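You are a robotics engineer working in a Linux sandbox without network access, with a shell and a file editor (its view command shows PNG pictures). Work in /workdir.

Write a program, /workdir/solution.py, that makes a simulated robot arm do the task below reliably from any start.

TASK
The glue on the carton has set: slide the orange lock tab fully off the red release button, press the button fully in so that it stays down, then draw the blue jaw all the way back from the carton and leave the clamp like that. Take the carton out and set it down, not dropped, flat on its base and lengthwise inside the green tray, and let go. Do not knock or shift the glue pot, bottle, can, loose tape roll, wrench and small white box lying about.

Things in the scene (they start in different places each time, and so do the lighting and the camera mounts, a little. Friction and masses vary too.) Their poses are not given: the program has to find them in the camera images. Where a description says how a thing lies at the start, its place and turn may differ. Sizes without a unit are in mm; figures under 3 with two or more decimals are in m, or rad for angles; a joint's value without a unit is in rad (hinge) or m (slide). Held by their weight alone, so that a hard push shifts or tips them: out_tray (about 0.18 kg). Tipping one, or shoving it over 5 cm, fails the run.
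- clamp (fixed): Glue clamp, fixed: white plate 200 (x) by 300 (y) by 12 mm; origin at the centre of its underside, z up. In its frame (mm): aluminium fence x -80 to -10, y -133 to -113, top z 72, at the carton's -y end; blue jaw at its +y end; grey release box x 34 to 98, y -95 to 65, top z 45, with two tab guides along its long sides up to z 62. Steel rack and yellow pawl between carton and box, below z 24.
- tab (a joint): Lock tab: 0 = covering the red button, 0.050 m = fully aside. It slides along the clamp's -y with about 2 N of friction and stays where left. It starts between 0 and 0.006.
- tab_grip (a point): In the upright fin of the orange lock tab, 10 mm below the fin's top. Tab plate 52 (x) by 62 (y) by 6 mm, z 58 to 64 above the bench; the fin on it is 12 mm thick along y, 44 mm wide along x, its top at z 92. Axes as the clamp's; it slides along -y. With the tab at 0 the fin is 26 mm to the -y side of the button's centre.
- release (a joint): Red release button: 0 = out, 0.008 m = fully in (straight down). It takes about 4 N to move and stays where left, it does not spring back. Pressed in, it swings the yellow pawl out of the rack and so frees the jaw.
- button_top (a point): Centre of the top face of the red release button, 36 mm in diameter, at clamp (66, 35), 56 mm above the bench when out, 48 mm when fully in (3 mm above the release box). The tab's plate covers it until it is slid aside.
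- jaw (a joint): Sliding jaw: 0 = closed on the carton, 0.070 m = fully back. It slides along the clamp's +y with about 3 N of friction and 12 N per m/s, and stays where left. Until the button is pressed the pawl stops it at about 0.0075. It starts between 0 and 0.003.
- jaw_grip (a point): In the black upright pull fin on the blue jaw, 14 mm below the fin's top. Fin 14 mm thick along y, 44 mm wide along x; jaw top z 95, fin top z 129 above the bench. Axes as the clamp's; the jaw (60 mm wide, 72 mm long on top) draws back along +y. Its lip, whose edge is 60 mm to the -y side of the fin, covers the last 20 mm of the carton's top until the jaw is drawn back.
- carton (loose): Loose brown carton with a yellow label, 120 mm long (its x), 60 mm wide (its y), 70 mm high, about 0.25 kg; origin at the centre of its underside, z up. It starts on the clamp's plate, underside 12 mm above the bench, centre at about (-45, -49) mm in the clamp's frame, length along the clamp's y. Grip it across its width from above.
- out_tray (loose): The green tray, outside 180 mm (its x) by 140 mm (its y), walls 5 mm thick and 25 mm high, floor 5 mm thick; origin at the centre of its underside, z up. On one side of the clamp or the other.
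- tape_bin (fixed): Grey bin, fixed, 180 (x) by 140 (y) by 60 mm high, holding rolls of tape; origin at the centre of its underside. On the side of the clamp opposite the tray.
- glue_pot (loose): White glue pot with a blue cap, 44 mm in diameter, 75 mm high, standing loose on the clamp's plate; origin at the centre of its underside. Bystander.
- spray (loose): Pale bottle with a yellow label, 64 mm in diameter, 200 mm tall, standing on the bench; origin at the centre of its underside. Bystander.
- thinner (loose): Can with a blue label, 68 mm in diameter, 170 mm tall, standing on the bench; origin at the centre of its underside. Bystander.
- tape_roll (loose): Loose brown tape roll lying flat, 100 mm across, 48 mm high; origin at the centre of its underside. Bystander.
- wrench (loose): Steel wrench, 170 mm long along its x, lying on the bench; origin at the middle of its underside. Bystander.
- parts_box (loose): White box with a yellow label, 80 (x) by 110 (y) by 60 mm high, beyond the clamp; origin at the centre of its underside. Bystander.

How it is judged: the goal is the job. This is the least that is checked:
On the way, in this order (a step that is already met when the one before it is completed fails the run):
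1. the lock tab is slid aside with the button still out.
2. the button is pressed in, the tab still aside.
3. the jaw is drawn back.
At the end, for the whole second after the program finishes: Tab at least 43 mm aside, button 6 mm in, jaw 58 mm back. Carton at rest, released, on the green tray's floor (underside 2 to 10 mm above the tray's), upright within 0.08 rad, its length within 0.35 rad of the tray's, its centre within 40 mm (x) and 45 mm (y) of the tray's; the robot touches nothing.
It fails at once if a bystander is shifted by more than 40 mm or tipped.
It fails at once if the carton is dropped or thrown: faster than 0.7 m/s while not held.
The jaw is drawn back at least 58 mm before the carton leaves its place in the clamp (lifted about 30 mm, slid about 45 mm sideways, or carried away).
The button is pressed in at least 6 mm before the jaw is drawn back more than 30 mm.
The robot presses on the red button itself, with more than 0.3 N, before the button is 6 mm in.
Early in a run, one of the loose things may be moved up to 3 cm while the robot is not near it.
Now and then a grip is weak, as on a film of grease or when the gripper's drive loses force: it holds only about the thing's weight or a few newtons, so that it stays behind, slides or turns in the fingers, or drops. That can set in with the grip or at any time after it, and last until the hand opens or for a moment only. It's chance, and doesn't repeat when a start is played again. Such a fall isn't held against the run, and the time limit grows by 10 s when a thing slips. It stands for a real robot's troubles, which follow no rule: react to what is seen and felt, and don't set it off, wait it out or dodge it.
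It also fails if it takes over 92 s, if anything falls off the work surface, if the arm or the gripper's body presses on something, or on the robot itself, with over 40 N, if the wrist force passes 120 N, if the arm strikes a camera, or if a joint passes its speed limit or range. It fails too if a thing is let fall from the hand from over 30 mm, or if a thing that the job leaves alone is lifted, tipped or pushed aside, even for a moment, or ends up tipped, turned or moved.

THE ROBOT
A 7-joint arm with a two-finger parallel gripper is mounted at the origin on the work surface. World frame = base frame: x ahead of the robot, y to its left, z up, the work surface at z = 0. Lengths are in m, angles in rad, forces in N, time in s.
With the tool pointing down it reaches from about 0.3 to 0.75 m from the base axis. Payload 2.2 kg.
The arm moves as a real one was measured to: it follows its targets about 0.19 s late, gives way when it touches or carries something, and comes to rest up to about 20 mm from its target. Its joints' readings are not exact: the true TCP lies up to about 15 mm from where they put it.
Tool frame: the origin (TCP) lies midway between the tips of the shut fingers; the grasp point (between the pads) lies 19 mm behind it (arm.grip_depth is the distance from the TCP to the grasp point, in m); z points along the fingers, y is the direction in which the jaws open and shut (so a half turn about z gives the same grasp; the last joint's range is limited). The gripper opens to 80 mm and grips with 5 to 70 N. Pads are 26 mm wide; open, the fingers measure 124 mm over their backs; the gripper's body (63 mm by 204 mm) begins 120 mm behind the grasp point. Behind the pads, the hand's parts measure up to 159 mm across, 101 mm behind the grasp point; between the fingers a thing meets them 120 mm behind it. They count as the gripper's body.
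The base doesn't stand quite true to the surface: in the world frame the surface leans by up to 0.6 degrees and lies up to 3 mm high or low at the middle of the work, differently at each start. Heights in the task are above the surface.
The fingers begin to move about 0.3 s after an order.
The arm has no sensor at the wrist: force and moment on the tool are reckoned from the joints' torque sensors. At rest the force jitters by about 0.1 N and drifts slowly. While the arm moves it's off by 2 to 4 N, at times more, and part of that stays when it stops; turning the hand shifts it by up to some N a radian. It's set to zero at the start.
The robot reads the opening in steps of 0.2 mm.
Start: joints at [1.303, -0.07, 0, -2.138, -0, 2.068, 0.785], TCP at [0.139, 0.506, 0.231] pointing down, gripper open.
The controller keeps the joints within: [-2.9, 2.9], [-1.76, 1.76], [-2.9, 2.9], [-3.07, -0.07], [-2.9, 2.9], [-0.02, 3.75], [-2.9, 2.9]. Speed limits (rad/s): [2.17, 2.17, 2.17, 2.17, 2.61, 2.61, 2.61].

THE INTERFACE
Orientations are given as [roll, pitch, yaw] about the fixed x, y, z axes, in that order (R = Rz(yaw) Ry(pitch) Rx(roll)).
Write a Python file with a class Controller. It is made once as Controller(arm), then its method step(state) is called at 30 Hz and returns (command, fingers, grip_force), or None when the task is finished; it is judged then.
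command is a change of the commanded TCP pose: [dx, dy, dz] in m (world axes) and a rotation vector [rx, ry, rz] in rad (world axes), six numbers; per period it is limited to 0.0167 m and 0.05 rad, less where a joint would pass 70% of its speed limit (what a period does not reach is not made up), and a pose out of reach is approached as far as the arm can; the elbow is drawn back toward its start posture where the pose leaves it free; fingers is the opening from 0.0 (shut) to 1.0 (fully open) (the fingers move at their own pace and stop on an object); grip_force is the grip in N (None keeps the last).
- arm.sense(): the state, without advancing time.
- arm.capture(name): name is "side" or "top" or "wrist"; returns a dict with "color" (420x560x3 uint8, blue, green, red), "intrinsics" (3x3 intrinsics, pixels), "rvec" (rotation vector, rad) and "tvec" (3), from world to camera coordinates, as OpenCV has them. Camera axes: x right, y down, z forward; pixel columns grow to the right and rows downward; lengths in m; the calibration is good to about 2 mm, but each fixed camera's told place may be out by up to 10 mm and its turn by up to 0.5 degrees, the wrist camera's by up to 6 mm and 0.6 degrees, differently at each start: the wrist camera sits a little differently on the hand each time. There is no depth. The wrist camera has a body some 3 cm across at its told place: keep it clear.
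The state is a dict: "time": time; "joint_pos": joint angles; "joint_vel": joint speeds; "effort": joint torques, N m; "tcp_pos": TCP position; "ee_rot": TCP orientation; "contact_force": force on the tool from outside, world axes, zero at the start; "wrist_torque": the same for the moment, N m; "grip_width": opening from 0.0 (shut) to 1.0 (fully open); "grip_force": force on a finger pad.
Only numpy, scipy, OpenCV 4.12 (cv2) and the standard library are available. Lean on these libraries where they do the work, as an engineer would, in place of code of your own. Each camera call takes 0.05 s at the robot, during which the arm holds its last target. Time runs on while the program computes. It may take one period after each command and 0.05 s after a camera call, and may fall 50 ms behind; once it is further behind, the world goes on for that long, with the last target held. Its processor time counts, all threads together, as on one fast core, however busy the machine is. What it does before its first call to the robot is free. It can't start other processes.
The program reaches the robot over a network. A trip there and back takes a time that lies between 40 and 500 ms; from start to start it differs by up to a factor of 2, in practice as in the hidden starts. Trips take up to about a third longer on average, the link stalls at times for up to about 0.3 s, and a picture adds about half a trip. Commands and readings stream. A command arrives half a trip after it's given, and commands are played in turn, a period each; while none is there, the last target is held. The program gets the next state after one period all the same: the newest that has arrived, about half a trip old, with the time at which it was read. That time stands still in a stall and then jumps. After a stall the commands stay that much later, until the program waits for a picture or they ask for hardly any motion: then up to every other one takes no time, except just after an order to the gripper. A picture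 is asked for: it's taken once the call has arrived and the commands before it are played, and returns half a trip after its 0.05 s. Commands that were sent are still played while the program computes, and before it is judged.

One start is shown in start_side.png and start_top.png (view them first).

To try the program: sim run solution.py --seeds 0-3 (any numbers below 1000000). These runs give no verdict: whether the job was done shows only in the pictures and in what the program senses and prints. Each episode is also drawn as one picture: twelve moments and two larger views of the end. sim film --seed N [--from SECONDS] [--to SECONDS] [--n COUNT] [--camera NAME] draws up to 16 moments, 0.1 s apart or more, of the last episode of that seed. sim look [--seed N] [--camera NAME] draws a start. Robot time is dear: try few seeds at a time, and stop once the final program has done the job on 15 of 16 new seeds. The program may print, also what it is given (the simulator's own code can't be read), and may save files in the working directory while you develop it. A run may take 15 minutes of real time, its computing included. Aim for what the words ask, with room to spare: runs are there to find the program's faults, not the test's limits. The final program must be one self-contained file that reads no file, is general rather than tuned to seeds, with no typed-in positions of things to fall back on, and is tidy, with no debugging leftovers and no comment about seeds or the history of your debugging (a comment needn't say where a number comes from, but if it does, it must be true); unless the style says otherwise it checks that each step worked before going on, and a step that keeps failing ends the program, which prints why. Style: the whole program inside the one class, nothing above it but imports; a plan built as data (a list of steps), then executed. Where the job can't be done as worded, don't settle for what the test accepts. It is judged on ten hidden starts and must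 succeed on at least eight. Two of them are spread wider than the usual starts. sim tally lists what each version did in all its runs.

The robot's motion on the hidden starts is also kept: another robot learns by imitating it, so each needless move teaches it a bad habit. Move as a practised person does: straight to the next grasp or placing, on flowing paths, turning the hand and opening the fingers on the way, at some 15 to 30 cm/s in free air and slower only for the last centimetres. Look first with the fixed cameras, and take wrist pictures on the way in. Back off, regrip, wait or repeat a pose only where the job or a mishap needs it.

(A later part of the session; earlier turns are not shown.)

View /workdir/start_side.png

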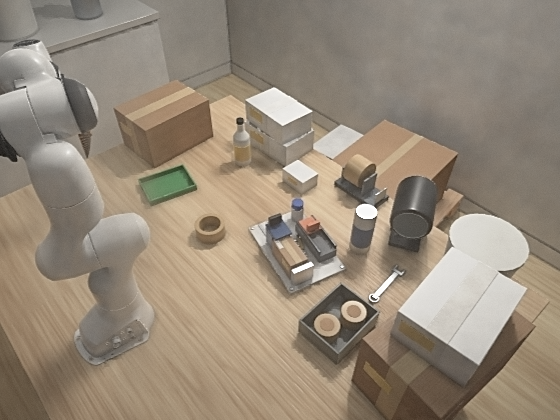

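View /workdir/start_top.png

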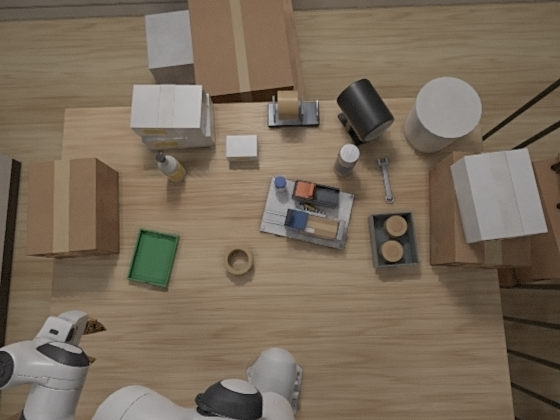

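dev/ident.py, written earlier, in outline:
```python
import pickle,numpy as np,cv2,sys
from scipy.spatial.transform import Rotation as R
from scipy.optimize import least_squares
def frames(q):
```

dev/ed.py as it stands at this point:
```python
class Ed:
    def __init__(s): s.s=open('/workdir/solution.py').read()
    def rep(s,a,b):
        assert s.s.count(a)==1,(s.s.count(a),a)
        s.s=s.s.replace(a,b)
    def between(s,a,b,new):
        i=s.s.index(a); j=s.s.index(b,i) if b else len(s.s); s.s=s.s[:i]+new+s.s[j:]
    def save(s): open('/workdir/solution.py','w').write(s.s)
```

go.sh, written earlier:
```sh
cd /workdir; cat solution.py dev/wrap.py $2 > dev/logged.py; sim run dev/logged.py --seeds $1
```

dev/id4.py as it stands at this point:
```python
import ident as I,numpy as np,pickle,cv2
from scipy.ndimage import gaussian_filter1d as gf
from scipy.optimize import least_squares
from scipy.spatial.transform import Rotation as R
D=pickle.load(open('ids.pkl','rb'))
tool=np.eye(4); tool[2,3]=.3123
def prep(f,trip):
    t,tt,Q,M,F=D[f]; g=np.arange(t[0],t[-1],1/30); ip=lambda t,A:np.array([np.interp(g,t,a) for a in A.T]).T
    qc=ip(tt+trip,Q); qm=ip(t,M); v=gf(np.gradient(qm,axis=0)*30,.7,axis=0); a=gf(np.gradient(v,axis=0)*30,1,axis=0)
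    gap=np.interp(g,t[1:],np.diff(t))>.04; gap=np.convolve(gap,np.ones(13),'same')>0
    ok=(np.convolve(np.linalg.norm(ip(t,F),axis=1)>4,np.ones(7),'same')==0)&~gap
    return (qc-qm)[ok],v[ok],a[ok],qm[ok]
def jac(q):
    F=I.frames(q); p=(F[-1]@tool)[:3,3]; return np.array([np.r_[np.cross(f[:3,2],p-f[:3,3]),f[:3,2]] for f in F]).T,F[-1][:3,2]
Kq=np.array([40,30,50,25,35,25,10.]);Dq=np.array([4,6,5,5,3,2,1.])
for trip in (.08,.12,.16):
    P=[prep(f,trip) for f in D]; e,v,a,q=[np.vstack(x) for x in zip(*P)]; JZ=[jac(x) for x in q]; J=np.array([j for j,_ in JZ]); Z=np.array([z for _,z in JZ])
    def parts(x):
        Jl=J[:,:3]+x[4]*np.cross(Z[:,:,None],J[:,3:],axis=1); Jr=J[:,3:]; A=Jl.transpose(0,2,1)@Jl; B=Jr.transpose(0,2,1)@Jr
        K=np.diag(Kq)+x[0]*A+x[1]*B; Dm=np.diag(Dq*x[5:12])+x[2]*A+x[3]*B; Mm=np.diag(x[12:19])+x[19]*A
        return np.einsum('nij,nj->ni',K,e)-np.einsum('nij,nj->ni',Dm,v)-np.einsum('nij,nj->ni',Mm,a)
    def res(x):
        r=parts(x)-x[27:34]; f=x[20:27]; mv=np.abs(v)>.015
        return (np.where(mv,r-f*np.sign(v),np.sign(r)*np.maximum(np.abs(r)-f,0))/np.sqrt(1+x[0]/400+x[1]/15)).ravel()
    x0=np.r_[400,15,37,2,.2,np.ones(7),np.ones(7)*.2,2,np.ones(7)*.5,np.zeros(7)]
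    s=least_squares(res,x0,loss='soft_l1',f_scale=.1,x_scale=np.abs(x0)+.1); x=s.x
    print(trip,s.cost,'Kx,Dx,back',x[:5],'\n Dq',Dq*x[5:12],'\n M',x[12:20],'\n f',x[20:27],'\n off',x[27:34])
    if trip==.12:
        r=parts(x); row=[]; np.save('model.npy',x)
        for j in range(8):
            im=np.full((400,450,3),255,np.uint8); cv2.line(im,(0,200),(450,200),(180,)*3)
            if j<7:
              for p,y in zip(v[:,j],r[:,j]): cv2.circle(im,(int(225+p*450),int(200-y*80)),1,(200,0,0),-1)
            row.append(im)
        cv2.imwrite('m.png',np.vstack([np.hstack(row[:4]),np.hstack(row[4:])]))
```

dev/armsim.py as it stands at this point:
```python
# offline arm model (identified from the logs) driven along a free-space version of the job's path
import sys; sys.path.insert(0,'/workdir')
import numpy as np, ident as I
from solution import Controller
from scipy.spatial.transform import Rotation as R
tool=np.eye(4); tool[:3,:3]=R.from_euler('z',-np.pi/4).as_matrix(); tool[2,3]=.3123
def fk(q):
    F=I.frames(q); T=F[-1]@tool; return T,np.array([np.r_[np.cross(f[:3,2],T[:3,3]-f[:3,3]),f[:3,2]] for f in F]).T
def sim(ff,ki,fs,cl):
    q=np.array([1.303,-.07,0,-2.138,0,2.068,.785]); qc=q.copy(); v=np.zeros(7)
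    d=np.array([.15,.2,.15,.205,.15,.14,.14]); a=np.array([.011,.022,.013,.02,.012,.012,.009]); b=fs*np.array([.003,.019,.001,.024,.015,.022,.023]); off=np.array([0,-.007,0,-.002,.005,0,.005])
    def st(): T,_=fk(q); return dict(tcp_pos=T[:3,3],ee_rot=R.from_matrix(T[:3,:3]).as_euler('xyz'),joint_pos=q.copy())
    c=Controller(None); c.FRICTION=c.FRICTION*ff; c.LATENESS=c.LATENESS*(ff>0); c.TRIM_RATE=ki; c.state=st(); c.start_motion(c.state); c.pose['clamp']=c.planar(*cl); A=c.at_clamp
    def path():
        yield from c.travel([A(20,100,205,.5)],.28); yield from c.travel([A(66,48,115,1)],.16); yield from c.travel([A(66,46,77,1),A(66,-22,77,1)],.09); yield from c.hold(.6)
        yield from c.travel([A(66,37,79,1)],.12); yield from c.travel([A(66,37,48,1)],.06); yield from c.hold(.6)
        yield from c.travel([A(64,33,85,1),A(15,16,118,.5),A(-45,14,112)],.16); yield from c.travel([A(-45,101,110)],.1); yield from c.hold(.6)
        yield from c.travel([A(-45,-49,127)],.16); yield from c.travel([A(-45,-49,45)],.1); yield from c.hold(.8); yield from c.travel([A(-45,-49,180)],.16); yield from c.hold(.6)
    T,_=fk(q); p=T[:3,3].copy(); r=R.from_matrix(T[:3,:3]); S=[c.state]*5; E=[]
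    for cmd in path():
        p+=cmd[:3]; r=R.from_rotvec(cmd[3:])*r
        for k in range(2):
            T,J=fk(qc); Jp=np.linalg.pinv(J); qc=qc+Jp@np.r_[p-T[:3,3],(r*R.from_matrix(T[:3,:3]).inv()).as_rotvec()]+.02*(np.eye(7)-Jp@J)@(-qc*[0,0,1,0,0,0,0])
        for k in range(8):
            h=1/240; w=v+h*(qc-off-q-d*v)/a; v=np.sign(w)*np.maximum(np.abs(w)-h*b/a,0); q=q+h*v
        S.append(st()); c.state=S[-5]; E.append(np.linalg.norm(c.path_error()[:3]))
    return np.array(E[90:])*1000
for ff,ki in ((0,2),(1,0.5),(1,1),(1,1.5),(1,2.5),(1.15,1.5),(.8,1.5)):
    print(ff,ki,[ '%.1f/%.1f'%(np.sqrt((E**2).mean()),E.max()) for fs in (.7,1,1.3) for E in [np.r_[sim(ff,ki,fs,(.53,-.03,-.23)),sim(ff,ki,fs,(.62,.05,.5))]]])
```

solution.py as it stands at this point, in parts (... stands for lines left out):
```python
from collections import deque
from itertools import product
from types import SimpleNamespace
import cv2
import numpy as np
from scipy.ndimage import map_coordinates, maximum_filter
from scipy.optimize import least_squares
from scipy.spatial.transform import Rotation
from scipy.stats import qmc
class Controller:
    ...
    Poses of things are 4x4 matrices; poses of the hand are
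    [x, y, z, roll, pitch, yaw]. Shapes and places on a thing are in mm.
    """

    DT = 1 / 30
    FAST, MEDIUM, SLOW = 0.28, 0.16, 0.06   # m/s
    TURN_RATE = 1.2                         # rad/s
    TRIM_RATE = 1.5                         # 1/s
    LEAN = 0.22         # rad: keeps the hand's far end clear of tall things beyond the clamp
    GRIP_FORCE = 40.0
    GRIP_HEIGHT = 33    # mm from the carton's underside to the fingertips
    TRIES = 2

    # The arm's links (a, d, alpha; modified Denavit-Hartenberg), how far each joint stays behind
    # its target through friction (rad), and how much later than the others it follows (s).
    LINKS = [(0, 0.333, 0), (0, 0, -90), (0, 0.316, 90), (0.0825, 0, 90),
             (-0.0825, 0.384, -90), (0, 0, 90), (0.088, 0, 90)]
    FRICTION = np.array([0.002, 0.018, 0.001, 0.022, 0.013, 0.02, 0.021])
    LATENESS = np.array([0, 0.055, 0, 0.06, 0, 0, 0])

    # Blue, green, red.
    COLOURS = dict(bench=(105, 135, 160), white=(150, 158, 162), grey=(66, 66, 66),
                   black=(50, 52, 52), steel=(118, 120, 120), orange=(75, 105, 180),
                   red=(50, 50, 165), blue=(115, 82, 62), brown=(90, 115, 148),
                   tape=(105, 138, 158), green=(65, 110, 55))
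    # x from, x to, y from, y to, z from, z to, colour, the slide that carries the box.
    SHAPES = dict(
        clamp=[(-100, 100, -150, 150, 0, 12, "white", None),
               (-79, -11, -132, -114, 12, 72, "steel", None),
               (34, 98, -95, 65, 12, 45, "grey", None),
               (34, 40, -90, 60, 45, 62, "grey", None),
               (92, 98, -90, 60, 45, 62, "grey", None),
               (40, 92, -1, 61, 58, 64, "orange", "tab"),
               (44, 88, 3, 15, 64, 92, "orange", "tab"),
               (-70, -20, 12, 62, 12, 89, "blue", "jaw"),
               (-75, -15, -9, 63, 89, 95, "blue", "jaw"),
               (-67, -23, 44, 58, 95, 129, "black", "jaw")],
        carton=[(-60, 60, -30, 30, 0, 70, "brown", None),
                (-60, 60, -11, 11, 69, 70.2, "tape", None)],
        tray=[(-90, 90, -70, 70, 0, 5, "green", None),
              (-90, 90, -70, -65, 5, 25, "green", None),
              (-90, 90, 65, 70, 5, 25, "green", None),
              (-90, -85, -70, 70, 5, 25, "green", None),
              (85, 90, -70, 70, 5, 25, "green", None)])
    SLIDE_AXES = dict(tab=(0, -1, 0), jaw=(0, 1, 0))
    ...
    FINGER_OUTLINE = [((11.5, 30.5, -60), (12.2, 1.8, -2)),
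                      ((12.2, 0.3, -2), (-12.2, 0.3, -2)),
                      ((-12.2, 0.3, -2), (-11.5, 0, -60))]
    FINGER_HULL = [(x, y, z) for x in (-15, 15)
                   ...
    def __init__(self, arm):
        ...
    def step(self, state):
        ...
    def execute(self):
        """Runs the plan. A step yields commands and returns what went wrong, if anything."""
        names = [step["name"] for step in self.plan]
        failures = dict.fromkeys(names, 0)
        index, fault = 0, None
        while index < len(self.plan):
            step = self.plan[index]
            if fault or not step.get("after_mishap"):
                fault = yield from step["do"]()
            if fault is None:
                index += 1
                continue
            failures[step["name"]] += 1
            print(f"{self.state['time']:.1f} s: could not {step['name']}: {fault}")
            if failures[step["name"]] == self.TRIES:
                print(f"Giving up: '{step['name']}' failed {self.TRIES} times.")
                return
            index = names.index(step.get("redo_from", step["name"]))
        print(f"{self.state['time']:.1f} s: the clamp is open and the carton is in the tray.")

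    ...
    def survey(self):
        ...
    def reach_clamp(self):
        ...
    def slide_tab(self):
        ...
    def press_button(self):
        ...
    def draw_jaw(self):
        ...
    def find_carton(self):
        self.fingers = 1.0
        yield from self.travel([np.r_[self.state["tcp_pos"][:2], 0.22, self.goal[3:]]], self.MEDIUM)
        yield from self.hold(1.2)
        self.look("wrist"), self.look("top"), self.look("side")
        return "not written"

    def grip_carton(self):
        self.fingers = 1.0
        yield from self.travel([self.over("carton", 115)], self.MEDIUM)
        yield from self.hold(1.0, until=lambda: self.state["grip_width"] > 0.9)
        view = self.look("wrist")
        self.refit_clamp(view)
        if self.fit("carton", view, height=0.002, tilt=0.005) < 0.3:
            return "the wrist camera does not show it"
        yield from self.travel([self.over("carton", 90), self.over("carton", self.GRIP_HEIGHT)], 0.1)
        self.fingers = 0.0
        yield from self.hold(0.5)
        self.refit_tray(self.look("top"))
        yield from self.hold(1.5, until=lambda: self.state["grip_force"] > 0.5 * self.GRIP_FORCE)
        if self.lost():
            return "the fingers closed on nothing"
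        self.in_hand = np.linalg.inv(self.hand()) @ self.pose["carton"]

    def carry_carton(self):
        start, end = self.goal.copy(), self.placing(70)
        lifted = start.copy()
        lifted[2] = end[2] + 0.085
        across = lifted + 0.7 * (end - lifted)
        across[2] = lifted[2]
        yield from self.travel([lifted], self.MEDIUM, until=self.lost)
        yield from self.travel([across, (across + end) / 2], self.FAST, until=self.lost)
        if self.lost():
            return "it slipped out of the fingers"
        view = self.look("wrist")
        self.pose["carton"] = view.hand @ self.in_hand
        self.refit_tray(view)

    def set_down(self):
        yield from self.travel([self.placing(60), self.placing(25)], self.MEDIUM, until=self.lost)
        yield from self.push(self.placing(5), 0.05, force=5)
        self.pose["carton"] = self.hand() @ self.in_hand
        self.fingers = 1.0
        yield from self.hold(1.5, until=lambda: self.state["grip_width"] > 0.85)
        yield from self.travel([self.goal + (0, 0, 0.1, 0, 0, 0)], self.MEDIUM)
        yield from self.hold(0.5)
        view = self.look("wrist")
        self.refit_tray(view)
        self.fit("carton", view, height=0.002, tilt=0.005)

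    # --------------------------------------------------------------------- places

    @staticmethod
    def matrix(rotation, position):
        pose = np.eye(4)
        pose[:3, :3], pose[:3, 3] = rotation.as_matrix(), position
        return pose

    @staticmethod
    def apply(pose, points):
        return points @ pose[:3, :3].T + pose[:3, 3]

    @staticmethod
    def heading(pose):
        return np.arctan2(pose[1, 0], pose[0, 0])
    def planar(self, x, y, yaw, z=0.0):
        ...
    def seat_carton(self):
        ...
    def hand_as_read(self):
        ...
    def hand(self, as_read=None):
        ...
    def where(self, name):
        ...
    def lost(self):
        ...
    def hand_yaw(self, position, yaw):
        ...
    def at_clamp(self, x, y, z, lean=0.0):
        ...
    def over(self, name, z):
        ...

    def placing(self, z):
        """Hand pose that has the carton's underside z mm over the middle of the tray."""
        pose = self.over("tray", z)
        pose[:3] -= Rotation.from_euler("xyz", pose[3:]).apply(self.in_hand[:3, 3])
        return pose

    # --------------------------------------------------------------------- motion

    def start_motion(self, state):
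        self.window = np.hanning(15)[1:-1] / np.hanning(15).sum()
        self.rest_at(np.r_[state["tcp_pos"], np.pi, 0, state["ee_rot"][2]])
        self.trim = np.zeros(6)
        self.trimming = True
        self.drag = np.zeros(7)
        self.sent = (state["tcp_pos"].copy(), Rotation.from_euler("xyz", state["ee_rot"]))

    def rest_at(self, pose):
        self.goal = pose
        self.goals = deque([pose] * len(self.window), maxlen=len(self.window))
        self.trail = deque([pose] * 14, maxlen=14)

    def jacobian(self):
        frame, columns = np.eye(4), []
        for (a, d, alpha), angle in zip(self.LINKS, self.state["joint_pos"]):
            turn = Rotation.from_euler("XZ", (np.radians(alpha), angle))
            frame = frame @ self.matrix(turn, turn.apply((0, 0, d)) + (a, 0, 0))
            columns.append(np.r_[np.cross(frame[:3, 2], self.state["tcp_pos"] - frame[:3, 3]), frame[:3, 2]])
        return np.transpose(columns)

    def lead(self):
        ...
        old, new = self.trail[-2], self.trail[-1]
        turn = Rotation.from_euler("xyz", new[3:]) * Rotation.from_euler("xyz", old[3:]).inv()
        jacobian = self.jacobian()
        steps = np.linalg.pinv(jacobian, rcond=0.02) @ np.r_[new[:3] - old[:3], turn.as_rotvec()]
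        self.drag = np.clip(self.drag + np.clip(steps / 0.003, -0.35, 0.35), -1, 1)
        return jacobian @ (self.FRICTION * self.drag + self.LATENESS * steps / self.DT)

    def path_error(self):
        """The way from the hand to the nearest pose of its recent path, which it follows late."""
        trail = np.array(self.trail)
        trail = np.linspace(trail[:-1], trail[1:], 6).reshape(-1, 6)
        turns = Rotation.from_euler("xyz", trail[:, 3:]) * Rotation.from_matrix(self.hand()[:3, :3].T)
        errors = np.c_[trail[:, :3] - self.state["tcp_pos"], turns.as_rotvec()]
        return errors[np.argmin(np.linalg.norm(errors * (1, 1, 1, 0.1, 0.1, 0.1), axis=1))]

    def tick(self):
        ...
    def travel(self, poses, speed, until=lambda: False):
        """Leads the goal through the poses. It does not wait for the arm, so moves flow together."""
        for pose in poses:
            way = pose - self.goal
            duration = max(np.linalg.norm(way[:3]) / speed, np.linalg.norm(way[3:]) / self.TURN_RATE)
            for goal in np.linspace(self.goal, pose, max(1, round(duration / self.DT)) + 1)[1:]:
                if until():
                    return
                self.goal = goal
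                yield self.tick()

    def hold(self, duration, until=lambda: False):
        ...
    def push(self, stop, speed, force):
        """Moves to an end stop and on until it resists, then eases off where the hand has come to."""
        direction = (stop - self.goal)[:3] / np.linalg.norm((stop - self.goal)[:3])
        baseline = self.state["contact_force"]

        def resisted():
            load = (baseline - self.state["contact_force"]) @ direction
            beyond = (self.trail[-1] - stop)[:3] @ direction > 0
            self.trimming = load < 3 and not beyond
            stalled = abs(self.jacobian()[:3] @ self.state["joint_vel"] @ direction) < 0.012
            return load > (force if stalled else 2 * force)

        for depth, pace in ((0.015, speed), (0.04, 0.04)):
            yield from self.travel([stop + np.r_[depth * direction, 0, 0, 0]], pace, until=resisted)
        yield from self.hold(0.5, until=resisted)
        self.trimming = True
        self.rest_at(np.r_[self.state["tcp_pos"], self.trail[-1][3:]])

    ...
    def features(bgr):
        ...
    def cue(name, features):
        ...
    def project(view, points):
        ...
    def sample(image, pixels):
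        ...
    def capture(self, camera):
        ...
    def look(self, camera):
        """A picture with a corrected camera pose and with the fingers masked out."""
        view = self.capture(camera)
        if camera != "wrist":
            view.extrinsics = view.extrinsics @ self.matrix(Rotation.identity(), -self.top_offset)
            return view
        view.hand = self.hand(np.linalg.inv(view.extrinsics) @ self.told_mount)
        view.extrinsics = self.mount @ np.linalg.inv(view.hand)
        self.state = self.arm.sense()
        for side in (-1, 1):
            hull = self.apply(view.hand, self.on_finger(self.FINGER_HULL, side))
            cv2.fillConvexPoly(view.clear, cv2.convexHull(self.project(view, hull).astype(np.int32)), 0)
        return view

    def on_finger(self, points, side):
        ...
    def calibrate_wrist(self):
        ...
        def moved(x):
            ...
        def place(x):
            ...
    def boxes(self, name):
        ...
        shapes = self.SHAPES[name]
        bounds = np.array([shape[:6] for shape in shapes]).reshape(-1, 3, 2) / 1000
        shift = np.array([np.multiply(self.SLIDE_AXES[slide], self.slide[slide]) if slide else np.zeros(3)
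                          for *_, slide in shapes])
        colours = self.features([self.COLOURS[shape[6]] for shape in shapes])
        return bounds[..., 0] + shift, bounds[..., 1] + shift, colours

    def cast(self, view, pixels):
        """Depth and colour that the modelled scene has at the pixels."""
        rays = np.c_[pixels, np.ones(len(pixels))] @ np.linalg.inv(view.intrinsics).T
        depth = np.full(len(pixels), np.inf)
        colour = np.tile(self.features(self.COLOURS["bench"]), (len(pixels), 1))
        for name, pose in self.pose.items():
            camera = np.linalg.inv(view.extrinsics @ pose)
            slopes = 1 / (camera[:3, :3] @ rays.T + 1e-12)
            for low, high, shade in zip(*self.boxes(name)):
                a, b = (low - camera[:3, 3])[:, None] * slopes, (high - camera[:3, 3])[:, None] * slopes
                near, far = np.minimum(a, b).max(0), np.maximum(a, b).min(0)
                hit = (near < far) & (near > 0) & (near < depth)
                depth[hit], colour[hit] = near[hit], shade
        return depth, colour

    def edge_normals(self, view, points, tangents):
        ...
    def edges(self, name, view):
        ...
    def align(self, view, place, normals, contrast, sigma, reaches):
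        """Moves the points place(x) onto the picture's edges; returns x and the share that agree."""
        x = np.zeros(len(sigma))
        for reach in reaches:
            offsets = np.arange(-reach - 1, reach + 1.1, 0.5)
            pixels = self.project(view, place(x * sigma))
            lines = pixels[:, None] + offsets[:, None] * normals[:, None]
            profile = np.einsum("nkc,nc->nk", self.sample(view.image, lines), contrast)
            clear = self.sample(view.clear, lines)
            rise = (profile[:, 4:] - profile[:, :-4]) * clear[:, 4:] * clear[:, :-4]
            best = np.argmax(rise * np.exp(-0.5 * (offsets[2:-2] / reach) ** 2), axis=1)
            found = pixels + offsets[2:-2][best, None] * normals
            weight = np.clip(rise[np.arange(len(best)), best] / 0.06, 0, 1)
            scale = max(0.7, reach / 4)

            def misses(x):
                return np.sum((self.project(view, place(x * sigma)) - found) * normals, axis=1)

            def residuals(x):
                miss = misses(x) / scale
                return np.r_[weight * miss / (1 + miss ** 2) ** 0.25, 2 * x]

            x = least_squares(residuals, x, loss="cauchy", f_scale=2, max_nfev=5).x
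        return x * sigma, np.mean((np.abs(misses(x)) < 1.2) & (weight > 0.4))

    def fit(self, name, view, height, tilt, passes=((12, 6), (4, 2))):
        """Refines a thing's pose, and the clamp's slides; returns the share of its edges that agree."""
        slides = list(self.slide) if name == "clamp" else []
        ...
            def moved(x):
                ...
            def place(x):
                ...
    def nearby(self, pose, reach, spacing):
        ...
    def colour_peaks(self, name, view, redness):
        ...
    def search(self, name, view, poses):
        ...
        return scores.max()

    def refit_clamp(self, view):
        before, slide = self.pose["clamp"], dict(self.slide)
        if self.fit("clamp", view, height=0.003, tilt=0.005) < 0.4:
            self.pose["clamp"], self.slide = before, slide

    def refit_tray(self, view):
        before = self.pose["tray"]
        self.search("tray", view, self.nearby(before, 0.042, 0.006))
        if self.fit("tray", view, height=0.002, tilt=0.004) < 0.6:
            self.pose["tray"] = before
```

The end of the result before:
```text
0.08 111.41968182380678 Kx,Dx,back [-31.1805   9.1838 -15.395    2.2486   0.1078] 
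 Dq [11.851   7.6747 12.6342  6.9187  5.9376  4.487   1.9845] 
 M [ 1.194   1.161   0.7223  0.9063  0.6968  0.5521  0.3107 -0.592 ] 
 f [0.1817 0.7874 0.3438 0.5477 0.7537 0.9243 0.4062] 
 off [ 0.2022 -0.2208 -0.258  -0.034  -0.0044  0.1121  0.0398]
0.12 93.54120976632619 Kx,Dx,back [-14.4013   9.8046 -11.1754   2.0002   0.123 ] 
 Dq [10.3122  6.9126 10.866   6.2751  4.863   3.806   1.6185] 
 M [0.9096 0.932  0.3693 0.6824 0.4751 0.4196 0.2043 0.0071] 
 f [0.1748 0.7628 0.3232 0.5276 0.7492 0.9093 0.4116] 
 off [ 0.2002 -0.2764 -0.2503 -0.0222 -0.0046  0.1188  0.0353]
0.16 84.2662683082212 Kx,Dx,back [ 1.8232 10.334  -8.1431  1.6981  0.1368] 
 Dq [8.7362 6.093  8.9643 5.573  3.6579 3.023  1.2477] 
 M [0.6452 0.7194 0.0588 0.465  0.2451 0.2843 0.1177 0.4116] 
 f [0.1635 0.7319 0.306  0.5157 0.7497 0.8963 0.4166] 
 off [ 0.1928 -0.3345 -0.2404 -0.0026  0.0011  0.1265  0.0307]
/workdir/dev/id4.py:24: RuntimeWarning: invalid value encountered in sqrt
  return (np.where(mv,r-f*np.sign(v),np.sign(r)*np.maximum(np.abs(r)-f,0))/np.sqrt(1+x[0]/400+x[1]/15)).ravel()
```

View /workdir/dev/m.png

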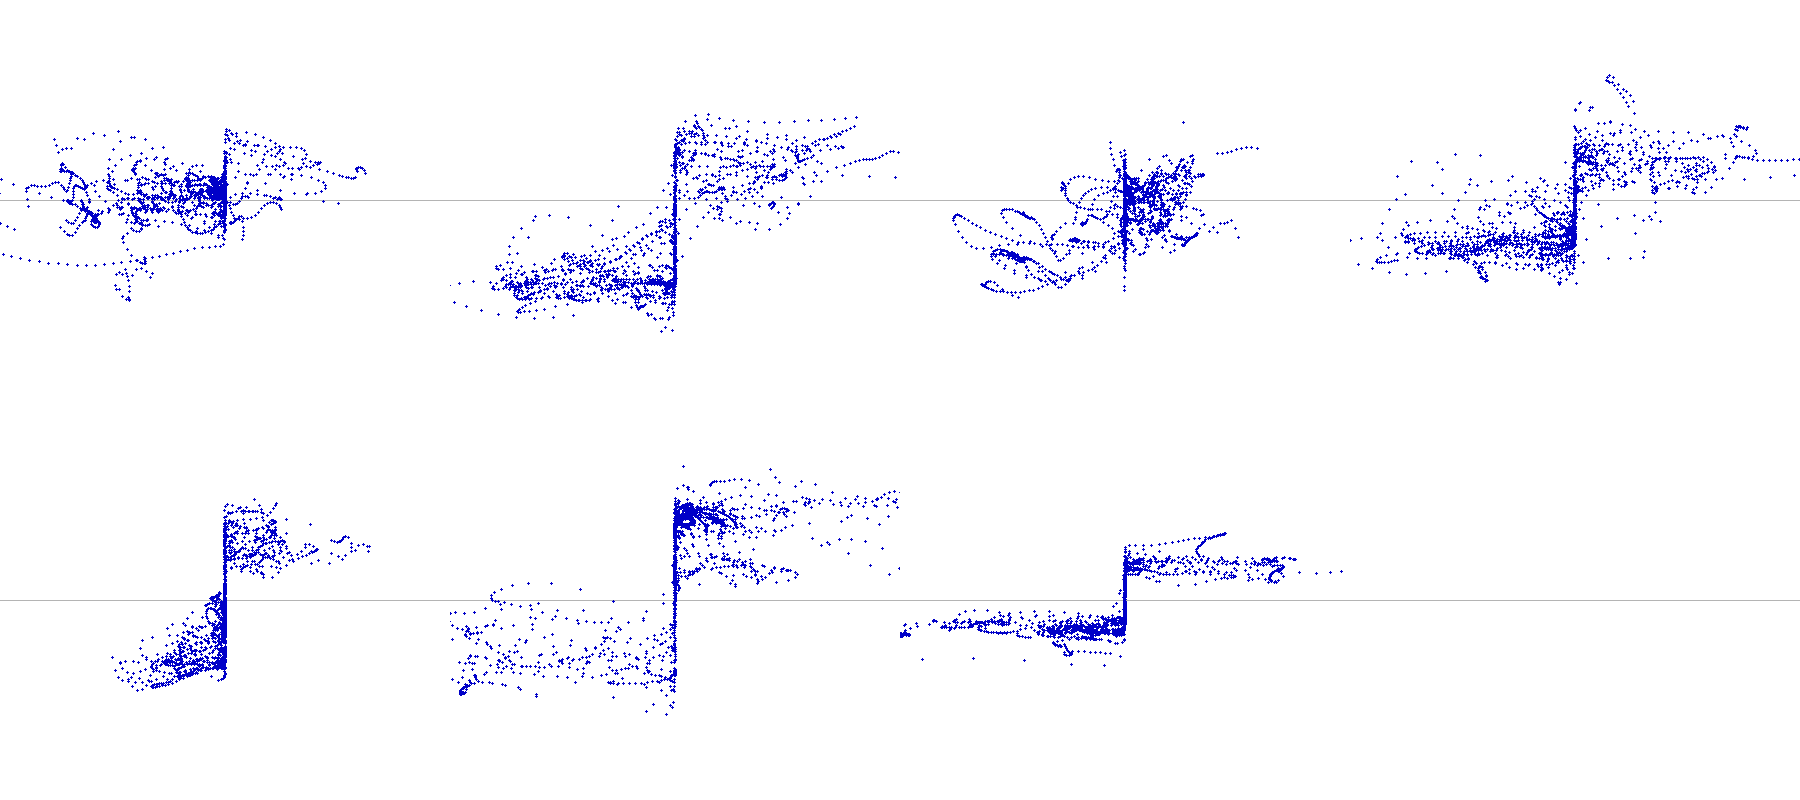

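```bash
cd /workdir/dev; cat > id5.py <<'E'
import ident as I,numpy as np,pickle,sys
from scipy.ndimage import gaussian_filter1d as gf
from scipy.optimize import least_squares
D=pickle.load(open('ids.pkl','rb')); names=list(D)
def jac(q):
    F=I.frames(q); p=F[-1][:3,3]+.107*F[-1][:3,2]; return np.array([np.r_[np.cross(f[:3,2],p-f[:3,3]),f[:3,2]] for f in F]).T,F[-1][:3,2]
H=1/30; N=36; W=[]
for li,f in enumerate(names):
    t,tt,Q,M,F=D[f]; g=np.arange(t[1],t[-1],H); ip=lambda g,t,A:np.array([np.interp(g,t,a) for a in A.T]).T
    qm=ip(g,t,M); v=np.gradient(qm,axis=0)/H; Fz=ip(g,t,F); bad=np.linalg.norm(Fz,axis=1)>4.2
    if 'run' in f:
        L=pickle.load(open(f,'rb'))['log'][:-1]; bad|=np.interp(g,t,[(l['push'] and l['cur'][:3] in('sli','dra')) or l['st']['grip_force']>.8 for l in L])>0
    gap=np.interp(g,t[1:],np.diff(t))>.04
    i=1
    while i+N<len(g):
        if bad[i:i+N].any() or gap[max(0,i-1):i+2].any(): i+=1; continue
        JZ=[jac(x) for x in qm[i:i+N]]; W.append((li,g[i:i+N],qm[i:i+N],v[i],np.array([j for j,_ in JZ]),np.array([z for _,z in JZ]),~gap[i:i+N])); i+=18
print(len(W))
QM=np.array([w[2] for w in W]); V0=np.array([w[3] for w in W]); J=np.array([w[4] for w in W]); Z=np.array([w[5] for w in W]); OK=np.array([w[6] for w in W])
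Jt=J.copy(); Jt[:,:,:3]-=.205*np.cross(Z[...,None],J[:,:,3:],axis=2)
A=J[:,:,:3].swapaxes(2,3)@J[:,:,:3]; B=J[:,:,3:].swapaxes(2,3)@J[:,:,3:]
Kq=np.array([40,30,50,25,35,25,10.]);Dq=np.array([4,6,5,5,3,2,1.]); f0=np.array([.7,.9,.7,.9,.5,.5,.4])
def simulate(x):
    qc=np.array([[np.interp(w[1],D[names[w[0]]][1]+x[22+w[0]],a) for a in D[names[w[0]]][2].T] for w in W]).swapaxes(1,2)
    q=QM[:,0].copy(); v=V0.copy(); out=[q]; f=x[7:14]*H
    for k in range(1,N):
        K=np.diag(Kq)+x[0]*A[:,k]+x[1]*B[:,k]; Dm=np.diag(Dq*x[4])+x[2]*A[:,k]+x[3]*B[:,k]; Mm=np.diag(np.array([1,1,1,1,.5,.5,.5])*x[5])+x[6]*A[:,k]
        S=Mm+H*Dm+H*H*K; b=np.einsum('nij,nj->ni',Mm,v)+H*(np.einsum('nij,nj->ni',K,qc[:,k]-q)-x[14:21])
        v=v.copy()
        for it in range(14):
            for j in range(7):
                r=b[:,j]-(S[:,j]*v).sum(1)+S[:,j,j]*v[:,j]; v[:,j]=np.sign(r)*np.maximum(np.abs(r)-f[j],0)/S[:,j,j]
        q=q+H*v; out.append(q)
    return np.einsum('wkij,wkj->wki',Jt,np.stack(out,1)-QM)*OK[...,None]*1000*[1,1,1,.2,.2,.2]
x0=np.r_[400,15,37,2,1,.2,3,f0,np.zeros(7),0,np.ones(len(names))*.12]; sc=np.r_[200,8,20,1,.5,.2,2,np.ones(7)*.5,np.ones(7)*.3,1,np.ones(len(names))*.05]
r=simulate(x0); print('start',np.sqrt((r**2).mean((0,1))))
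s=least_squares(lambda y:np.r_[simulate(x0+y*sc)[:,::2].ravel(),y*5],np.zeros(len(x0)),loss='soft_l1',f_scale=1.5,diff_step=None,max_nfev=18); x=x0+s.x*sc
print(np.sqrt((simulate(x)**2).mean((0,1)))); print('Kx',x[:2],'Dx',x[2:4],'Dq',x[4],'M',x[5:7],'\nf',x[7:14],'\noff',x[14:21],'\ntrip',x[22:]); np.save('model.npy',x)
E
time OMP_NUM_THREADS=1 python3 id5.py
```

```text
100
start [8.671  7.2474 4.2935 0.9999 1.9009 4.6741]
[0.7137 0.8082 1.4875 0.6413 0.4587 0.6605]
Kx [421.7264  14.6294] Dx [40.1256  1.9439] Dq 1.0702182795904314 M [0.3033 5.1669] 
f [0.5277 1.2279 0.7757 1.0807 0.6765 0.7768 0.4464] 
off [ 0.1021 -0.8296 -0.0597  0.5499  0.06    0.168   0.1045] 
trip [0.2136 0.168  0.181  0.2133 0.2126 0.2096 0.1775]

real	0m54.692s
user	0m54.263s
sys	0m0.349s
```

```bash
cd /workdir/dev; python3 - <<'E'
from ed import Ed
e=Ed()
e.between("    # The arm's links","    # Blue, green",'''    # The arm's links (a, d, alpha; modified Denavit-Hartenberg), and its servo as fitted to recorded
    # moves: springs and dampers at the joints and at the flange, joint friction, and sag (N m).
    LINKS = [(0, 0.333, 0), (0, 0, -90), (0, 0.316, 90), (0.0825, 0, 90),
             (-0.0825, 0.384, -90), (0, 0, 90), (0.088, 0, 90)]
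    FLANGE_DEPTH = 0.205
    JOINT_SPRINGS, FLANGE_SPRINGS = np.diag([40, 30, 50, 25, 35, 25, 10]), np.diag([420] * 3 + [15] * 3)
    JOINT_DAMPERS, FLANGE_DAMPERS = np.diag([4, 6, 5, 5, 3, 2, 1]), np.diag([40] * 3 + [2] * 3)
    FRICTION = np.array([0.5, 1.1, 0.7, 1.0, 0.6, 0.7, 0.4])
    SAG = np.array([0, -0.8, 0, 0.55, 0, 0.15, 0])
    LAG = 0.1           # s: the part of the servo's lag that is the same in every direction

''')
e.between("    def jacobian","    def path_error",'''    def jacobian(self, depth=0.0):
        """From joint speeds to the speed and spin of the point that lies depth behind the fingertips."""
        frames = [np.eye(4)]
        for (a, d, alpha), angle in zip(self.LINKS, self.state["joint_pos"]):
            turn = Rotation.from_euler("XZ", (np.radians(alpha), angle))
            frames.append(frames[-1] @ self.matrix(turn, turn.apply((0, 0, d)) + (a, 0, 0)))
        axes, origins = np.array(frames)[1:, :3, 2], np.array(frames)[1:, :3, 3]
        return np.c_[np.cross(axes, self.state["tcp_pos"] - depth * axes[-1] - origins), axes].T

    def lead(self):
        """How far the command must run ahead of the path to make up for friction, damping and sag."""
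        old, new = self.trail[-2], self.trail[-1]
        turn = Rotation.from_euler("xyz", new[3:]) * Rotation.from_euler("xyz", old[3:]).inv()
        wanted = np.r_[new[:3] - old[:3], turn.as_rotvec()] / self.DT
        tips, flange = self.jacobian(), self.jacobian(self.FLANGE_DEPTH)
        speeds = self.state["joint_vel"]
        speeds = speeds + np.linalg.pinv(tips, rcond=0.02) @ (wanted - tips @ speeds)
        self.drag = np.clip(self.drag + np.clip(speeds * self.DT / 0.003, -0.35, 0.35), -1, 1)
        springs = self.JOINT_SPRINGS + flange.T @ self.FLANGE_SPRINGS @ flange
        dampers = self.JOINT_DAMPERS + flange.T @ self.FLANGE_DAMPERS @ flange
        torques = self.FRICTION * self.drag + dampers @ speeds + self.SAG
        return tips @ np.linalg.solve(springs, torques) - self.LAG * wanted

''')
e.save()
s=open('armsim.py').read()
a=s.index("    d=np.array([.15"); b=s.index("    def st()")
s=s[:a]+"    x=np.load('model.npy'); f=x[7:14]*fs/30\n"+s[b:]
s=s.replace("joint_pos=q.copy())","joint_pos=q.copy(),joint_vel=v+np.random.randn(7)*.003)").replace("c.LATENESS=c.LATENESS*(ff>0); ","")
a=s.index("        for k in range(8)"); b=s.index("        S.append")
s=s[:a]+'''        T,J=fk(q); Jf=J.copy(); Jf[:3]+=.205*np.cross(T[:3,2][:,None],J[3:],axis=0); A_=Jf[:3].T@Jf[:3]; B=J[3:].T@J[3:]; H=1/30
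        K=np.diag([40,30,50,25,35,25,10.])+x[0]*A_+x[1]*B; Dm=np.diag(np.array([4,6,5,5,3,2,1.])*x[4])+x[2]*A_+x[3]*B; Mm=np.diag(np.array([1,1,1,1,.5,.5,.5])*x[5])+x[6]*A_
        Sm=Mm+H*Dm+H*H*K; b=Mm@v+H*(K@(qc-q)-x[14:21]*fs)
        for it in range(14):
            for j in range(7):
                r_=b[j]-Sm[j]@v+Sm[j,j]*v[j]; v[j]=np.sign(r_)*max(abs(r_)-f[j],0)/Sm[j,j]
        q=q+H*v
'''+s[b:]
s=s.replace("S=[c.state]*5","S=[c.state]*9").replace("S[-5]","S[-dl]").replace("def sim(ff,ki,fs,cl)","def sim(ff,ki,fs,cl,dl)").replace("-.23))","-.23),5)").replace(".05,.5))",".05,.5),7)")
s=s.replace("((0,2),(1,0.5),(1,1),(1,1.5),(1,2.5),(1.15,1.5),(.8,1.5))","((0,1),(1,0),(1,.5),(1,1),(1,1.5),(1.1,1),(.85,1))")
open('armsim.py','w').write(s)
E
OMP_NUM_THREADS=1 python3 armsim.py
```

```text
0 1 ['4.1/10.5', '5.8/13.8', '7.5/18.7']
1 0 ['1.9/6.2', '2.0/9.5', '3.2/12.8']
1 0.5 ['2.0/5.6', '2.0/8.2', '3.2/10.6']
1 1 ['2.2/5.2', '2.1/7.6', '3.4/9.4']
1 1.5 ['2.5/5.5', '2.1/7.0', '3.7/12.1']
1.1 1 ['2.6/5.6', '1.9/6.8', '3.0/9.4']
0.85 1 ['1.9/6.1', '2.5/7.9', '4.1/11.5']
```

```bash
cd /workdir/dev; python3 - <<'E'
from ed import Ed
e=Ed()
e.rep('TRIM_RATE = 1.5 ','TRIM_RATE = 1.0 ')
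e.rep('[0.5, 1.1, 0.7, 1.0, 0.6, 0.7, 0.4]','[0.5, 1.2, 0.75, 1.05, 0.65, 0.75, 0.43]')
e.rep('''weight * miss / (1 + miss ** 2) ** 0.25, 2 * x]''','''weight * miss / np.sqrt(1 + miss ** 2 / 4), 2 * x]''')
e.rep('''x, loss="cauchy", f_scale=2, max_nfev=5)''','''x, max_nfev=5)''')
e.rep('''            hull = self.apply(view.hand, self.on_finger(self.FINGER_HULL, side))
            cv2.fillConvexPoly(view.clear, cv2.convexHull(self.project(view, hull).astype(np.int32)), 0)
        return view
''','''            self.mask(view, self.apply(view.hand, self.on_finger(self.FINGER_HULL, side)))
        return view

    def mask(self, view, corners):
        cv2.fillConvexPoly(view.clear, cv2.convexHull(self.project(view, corners).astype(np.int32)), 0)
''')
e.between('    def grip_carton','    # --------------------------------------------------------------------- places','''    def grip_carton(self):
        self.fingers = 1.0
        yield from self.travel([self.over("carton", 110)], self.MEDIUM)
        yield from self.hold(1.0, until=lambda: self.state["grip_width"] > 0.8)
        view = self.look("wrist")
        self.refit_clamp(view)
        if self.fit("carton", view, height=0.003, tilt=0.005) < 0.3:
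            return "the wrist camera does not show it"
        baseline = self.state["contact_force"][2]

        def bumped():
            return self.state["contact_force"][2] - baseline > 6

        yield from self.travel([self.over("carton", 90), self.over("carton", self.GRIP_HEIGHT)], 0.1, until=bumped)
        yield from self.hold(0.2, until=bumped)
        if bumped():
            self.ease_off()
            return "a fingertip came down on something"
        self.fingers = 0.0
        yield from self.hold(0.3)
        self.refit_tray(self.look("top"), 0.042)
        yield from self.hold(1.5, until=lambda: self.state["grip_force"] > 0.5 * self.GRIP_FORCE)
        if self.lost():
            return "the fingers closed on nothing"
        self.in_hand = np.linalg.inv(self.hand()) @ self.pose["carton"]

    def carry_carton(self):
        way = self.way_to_tray()
        yield from self.travel(way[:1], self.MEDIUM, until=self.lost)
        yield from self.travel(way[1:], self.FAST, until=self.lost)
        if self.lost():
            return "it slipped out of the fingers"
        view = self.look("wrist")
        self.pose["carton"] = view.hand @ self.in_hand
        self.fit("carton", view, height=0.005, tilt=0.03)
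        self.mask(view, self.apply(self.pose["carton"], self.corners("carton") * 1.1))
        self.refit_tray(view, 0.024)

    def set_down(self):
        yield from self.travel([self.placing(60), self.placing(25)], self.MEDIUM, until=self.lost)
        if self.lost():
            return "it slipped out of the fingers"
        yield from self.push(self.placing(5), 0.05, force=3)
        self.pose["carton"] = self.hand() @ self.in_hand
        self.fingers = 1.0
        yield from self.hold(1.5, until=lambda: self.state["grip_width"] > 0.8)
        yield from self.travel([self.goal + (0, 0, 0.1, 0, 0, 0)], self.MEDIUM)
        yield from self.hold(0.5)
        view = self.look("wrist")
        self.fit("carton", view, height=0.002, tilt=0.005)
        self.fit("tray", view, height=0.002, tilt=0.005)

''')
e.rep('''    # --------------------------------------------------------------------- motion
''','''    def way_to_tray(self):
        """Hand poses up, over whatever of the clamp lies in the way, and down towards the tray."""
        start, end = self.goal, self.placing(70)
        shares = np.linspace(0, 1, 21)[:, None]
        way = start + shares * (end - start)
        # The way bows a little towards the robot, as tall things stand at the back of the bench.
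        bow = 0.1 * np.linalg.norm((end - start)[:2]) * np.sin(np.pi * shares)
        way[:, :2] -= bow * way[:, :2] / np.linalg.norm(way[:, :2], axis=1, keepdims=True)
        low, high, _ = self.boxes("clamp")
        spots = self.apply(np.linalg.inv(self.pose["clamp"]), way[:, :3])[:, None, :2]
        near = np.linalg.norm(spots - np.clip(spots, low[:, :2], high[:, :2]), axis=2) < 0.085
        top = max(0.087, (near * high[:, 2]).max()) if near.any() else 0.06   # the glue pot, the white box
        clear = np.flatnonzero(near.any(1)).max(initial=10)
        way[:, 2] = np.interp(range(21), (clear, 20.1), (end[2] + top + 0.03 - 0.07, end[2]))
        return way[:19:2]

    # --------------------------------------------------------------------- motion
''')
e.rep('''        self.trimming = True
        self.rest_at(np.r_[self.state["tcp_pos"], self.trail[-1][3:]])
''','''        self.ease_off()

    def ease_off(self):
        self.trimming = True
        self.rest_at(np.r_[self.state["tcp_pos"], self.trail[-1][3:]])
''')
e.rep('''    def cast(self''','''    def corners(self, name):
        low, high, _ = self.boxes(name)
        return np.array(list(product(*zip(low.min(0), high.max(0)))))

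    def cast(self''')
e.rep('def refit_tray(self, view):','def refit_tray(self, view, reach):')
e.rep('self.search("tray", view, self.nearby(before, 0.042, 0.006))','self.search("tray", view, self.nearby(before, reach, 0.006))')
e.rep('''        for pose in poses:
            way = pose - self.goal
            duration = max(np.linalg.norm(way[:3]) / speed, np.linalg.norm(way[3:]) / self.TURN_RATE)
            for goal in np.linspace(self.goal, pose, max(1, round(duration / self.DT)) + 1)[1:]:
                if until():
                    return
                self.goal = goal
                yield self.tick()
''','''        poses = np.vstack([self.goal, poses])
        legs = np.diff(poses, axis=0)
        times = np.cumsum(np.maximum(np.linalg.norm(legs[:, :3], axis=1) / speed,
                                     np.linalg.norm(legs[:, 3:], axis=1) / self.TURN_RATE))
        for time in np.linspace(0, times[-1], max(1, round(times[-1] / self.DT)) + 1)[1:]:
            if until():
                return
            self.goal = np.array([np.interp(time, np.r_[0, times], column) for column in poses.T])
            yield self.tick()
''')
e.rep('TRIES = 2','TRIES = 1')
e.rep('if failures[step["name"]] == self.TRIES','if failures[step["name"]] >= self.TRIES+(step["name"][:4]!="find")')
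e.save()
E
cat > drop.py <<'E'
Logged=Controller
class Controller(Logged):
    """Test only: lets the carton go once, part of the way through the carry."""
    t0=None; done=False
    def lost(s): return super().lost() or (s.t0 is not None and not s.done and s.state['time']>s.t0+s.td+.6)
    def step(s,st):
        c=super().step(st)
        if c is None: return c
        if s.t0 is None and s.cur.startswith('carry'):
            s.t0=st['time']; s.td=DROP[int(s.pose['tray'][0,3]*1e6)%len(DROP)]; print('forced drop after',s.td)
        if s.t0 is not None and s.cur.startswith('find'): s.done=True
        if s.t0 is not None and not s.done and st['time']>s.t0+s.td: return c[0],1.0,c[2]
        return c
DROP=[1.0,1.3,1.6,1.9]
E
cd ..; bash dev/go.sh 4-7 dev/drop.py 2>&1 | tee dev/out.txt
```

```text
seed 4: ran (18.42 s, 0.07 s of it while the program computed)
  peaks (forces smoothed over 0.04 s; joint_speed as a share of its limit): {'wrist_N': 13.59, 'joint_speed': 0.37}
  printed:
       fit clamp top 0.90 cpu 0.07 [596.3 -22.5  -0.5] [ -0.1   0.4 295.3] d [ 1.2  2.5 -0.5]
       fit tray top 1.00 cpu 0.04 [361.2 264.1  -0.5] [ -0.1   0.1 -12.6] d [ 1.2  4.1 -0.5]
    0.0 done find the clamp and the tray None {'tab': 1.4, 'jaw': 2.4}
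       fit clamp wrist 0.84 cpu 0.11 [623.  -29.1   9.6] [-33.8  -8.5 339.3] d [ 2.7  1.4 10.1]
    2.9 done reach over the clamp None {'tab': 5.4, 'jaw': 3.1}
       fit clamp wrist 0.64 cpu 0.10 [612.9 -26.3   7.1] [  5.6 -13.4 295.4] d [-0.2 -0.3  2.7]
    5.7 done slide the tab aside None {'tab': 49.8, 'jaw': 3.6}
    7.3 done press the button None {'tab': 49.8, 'jaw': 3.6}
    9.8 done draw the jaw back None {'tab': 49.8, 'jaw': 70.0}
       fit clamp wrist 0.83 cpu 0.05 [614.2 -26.    8.5] [  8.3 -13.  297.9] d [1.3 0.3 1.4]
       fit carton wrist 0.79 cpu 0.03 [584.3 -87.   19.6] [  -3.5    1.4 1876.9] d [-0.1 -1.   3.2]
       fit tray top 1.00 cpu 0.06 [398.6 251.8   2. ] [ -0.4  -0.3 -18.8] d [ 2.6  3.2 -2.3]
    12.6 done grip the carton None {'tab': 49.8, 'jaw': 71.6}
    forced drop after 1.0
    14.2 done carry the carton it slipped out of the fingers {'tab': 49.8, 'jaw': 71.6}
    14.2 s: could not carry the carton: it slipped out of the fingers
    16.4 done find the carton again not written {'tab': 49.8, 'jaw': 71.6}
    16.4 s: could not find the carton again: not written
    Giving up: 'find the carton again' failed 1 times.
    /workdir/data/run_21283_13829.pkl [ 32.  13. -44.] [17. -3.  5.]
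seed 5: ran (19.39 s, 0.06 s of it while the program computed)
  peaks (forces smoothed over 0.04 s; joint_speed as a share of its limit): {'wrist_N': 17.08, 'joint_speed': 0.25}
  printed:
       fit clamp top 0.92 cpu 0.11 [567.6 129.2  -0. ] [  0.   -0.2 -72.8] d [-3.3  1.4 -0. ]
       fit tray top 1.00 cpu 0.04 [ 454.5 -405.6   -0.7] [   -0.2     0.  -2945.1] d [ 2.5 -3.6 -0.7]
    0.0 done find the clamp and the tray None {'tab': 8.1, 'jaw': -1.1}
       fit clamp wrist 0.91 cpu 0.10 [584.9 127.2   7. ] [ -9.5 -30.8 -35.5] d [1.3 6.  7.1]
    2.8 done reach over the clamp None {'tab': 7.3, 'jaw': 0.5}
       fit clamp wrist 0.75 cpu 0.07 [575.2 128.9   7.9] [  5.7  -6.7 -60.3] d [0.9 0.3 2.8]
    5.5 done slide the tab aside None {'tab': 49.4, 'jaw': 2.7}
    7.1 done press the button None {'tab': 49.4, 'jaw': 2.7}
    9.7 done draw the jaw back None {'tab': 49.4, 'jaw': 70.0}
       fit clamp wrist 0.85 cpu 0.06 [576.1 128.1   5.9] [ 12.5  -1.3 -69.4] d [ 0.9 -0.9 -2. ]
       fit carton wrist 0.90 cpu 0.04 [523.5  81.7  17.9] [  -0.9   -1.7 1486. ] d [-2.4 -1.4  0.9]
       fit tray top 1.00 cpu 0.06 [ 431.5 -391.     2.4] [   -0.6    -0.2 -2966.2] d [ 0.3 -2.9 -2. ]
    12.6 done grip the carton None {'tab': 49.5, 'jaw': 71.9}
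    forced drop after 1.3
    14.6 done carry the carton it slipped out of the fingers {'tab': 49.5, 'jaw': 71.9}
    14.6 s: could not carry the carton: it slipped out of the fingers
    17.0 done find the carton again not written {'tab': 49.5, 'jaw': 71.9}
    17.0 s: could not find the carton again: not written
    Giving up: 'find the carton again' failed 1 times.
    /workdir/data/run_21282_13830.pkl [ 22.  23. -37.] [ 7. -1.  5.]
seed 6: ran (19.93 s, 0.14 s of it while the program computed)
  peaks (forces smoothed over 0.04 s; joint_speed as a share of its limit): {'wrist_N': 18.08, 'joint_speed': 0.26}
  printed:
       fit clamp top 0.93 cpu 0.08 [556.6  34.7   0.1] [   0.1    0.2 -194.3] d [-0.9 -0.8  0.1]
       fit tray top 1.00 cpu 0.06 [ 429.  -266.4   -0.3] [  0.    0.  182.5] d [ 1.  -0.4 -0.3]
    0.0 done find the clamp and the tray None {'tab': 8.8, 'jaw': 2.2}
       fit clamp wrist 0.80 cpu 0.06 [575.3  32.8   8.6] [ -20.4  -13.1 -168.2] d [2.7 6.  8.5]
    3.1 done reach over the clamp None {'tab': 8.1, 'jaw': 0.7}
       fit clamp wrist 0.63 cpu 0.09 [568.5  36.2   6.7] [  -1.2   -5.7 -191.4] d [-1.8 -0.8  1. ]
    5.6 done slide the tab aside None {'tab': 50.6, 'jaw': 0.8}
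    7.1 done press the button None {'tab': 50.6, 'jaw': 0.8}
    9.8 done draw the jaw back None {'tab': 50.6, 'jaw': 70.0}
       fit clamp wrist 0.85 cpu 0.10 [569.5  36.    8.8] [   7.6   -9.3 -192.5] d [ 1.  -0.2  2.1]
       fit carton wrist 0.86 cpu 0.06 [520.3  -5.6  18.9] [  -3.8   -0.3 1367.6] d [ 3.7 -3.2  1.2]
       fit tray top 1.00 cpu 0.06 [ 467.2 -265.9    4.5] [  0.1  -0.  178.9] d [ 0.5 -1.8 -0.8]
    12.8 done grip the carton None {'tab': 49.9, 'jaw': 71.9}
    forced drop after 1.6
       fit carton wrist 0.79 cpu 0.04 [ 463.  -146.4  124.9] [-20.3 -23.6 709.3] d [1.4 0.1 0.3]
       fit tray wrist 0.76 cpu 0.03 [ 464.6 -290.     3. ] [  0.3  -0.5 180.2] d [-2.5 -0.1 -1.6]
    14.6 done carry the carton None {'tab': 49.9, 'jaw': 71.9}
    15.0 done set the carton down it slipped out of the fingers {'tab': 49.9, 'jaw': 71.9}
    15.0 s: could not set the carton down: it slipped out of the fingers
    17.5 done find the carton again not written {'tab': 49.9, 'jaw': 71.9}
    17.5 s: could not find the carton again: not written
    Giving up: 'find the carton again' failed 1 times.
    /workdir/data/run_21286_13832.pkl [ 24.   3. -26.] [14.  2.  6.]
seed 7: ran (18.76 s, 0.12 s of it while the program computed)
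  peaks (forces smoothed over 0.04 s; joint_speed as a share of its limit): {'wrist_N': 17.46, 'joint_speed': 0.63}
  printed:
       fit clamp top 0.92 cpu 0.07 [505.  102.1  -0.2] [   0.1   -0.8 -161.9] d [ 3.6 -3.5 -0.2]
       fit tray top 1.00 cpu 0.05 [486.6 374.8  -0.6] [    0.2    -0.1 -3128.4] d [-1.4 -3.2 -0.6]
    0.0 done find the clamp and the tray None {'tab': 6.8, 'jaw': 1.3}
       fit clamp wrist 0.84 cpu 0.08 [523.4  99.3   8.2] [  -9.   -35.2 -120.4] d [10.4  5.2  8.3]
    2.6 done reach over the clamp None {'tab': 6.7, 'jaw': 2.3}
       fit clamp wrist 0.74 cpu 0.07 [512.2 103.8   9.4] [   5.7   -9.7 -158.7] d [0.5 2.1 3.2]
    5.0 done slide the tab aside None {'tab': 50.2, 'jaw': 3.0}
    6.7 done press the button None {'tab': 50.2, 'jaw': 3.0}
    9.2 done draw the jaw back None {'tab': 50.2, 'jaw': 70.0}
       fit clamp wrist 0.84 cpu 0.05 [513.8 102.3   7.7] [  12.1   -6.7 -163. ] d [ 1.5 -1.5 -1.7]
       fit carton wrist 0.76 cpu 0.04 [458.8  61.3  19.7] [  -1.     0.4 1421.1] d [-0.6  0.7  1.6]
       fit tray top 1.00 cpu 0.06 [479.6 367.5   3.1] [    1.1    -0.3 -3125.5] d [-1.7 -0.8 -2.5]
    12.3 done grip the carton None {'tab': 50.4, 'jaw': 71.3}
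    forced drop after 1.6
       fit carton wrist 0.64 cpu 0.03 [445.  230.2 159.4] [ 27.3 -14.6 584.7] d [ 0.8  2.9 -0. ]
       fit tray wrist 0.99 cpu 0.04 [478.4 369.8   5.7] [   -0.9     0.1 -3124.7] d [ 4.7 -3.7  2.6]
    14.5 done carry the carton None {'tab': 50.4, 'jaw': 71.3}
    14.6 done set the carton down it slipped out of the fingers {'tab': 50.4, 'jaw': 71.3}
    14.6 s: could not set the carton down: it slipped out of the fingers
    16.5 done find the carton again not written {'tab': 50.4, 'jaw': 71.3}
    16.5 s: could not find the carton again: not written
    Giving up: 'find the carton again' failed 1 times.
    /workdir/data/run_21285_13834.pkl [ 26.  24. -41.] [ 7. -0.  6.]
seed 4 drawn, picture: /workdir/pics/film_13_4.png
seed 5 drawn, picture: /workdir/pics/film_13_5.png
seed 6 drawn, picture: /workdir/pics/film_13_6.png
seed 7 drawn, picture: /workdir/pics/film_13_7.png
4 run
```

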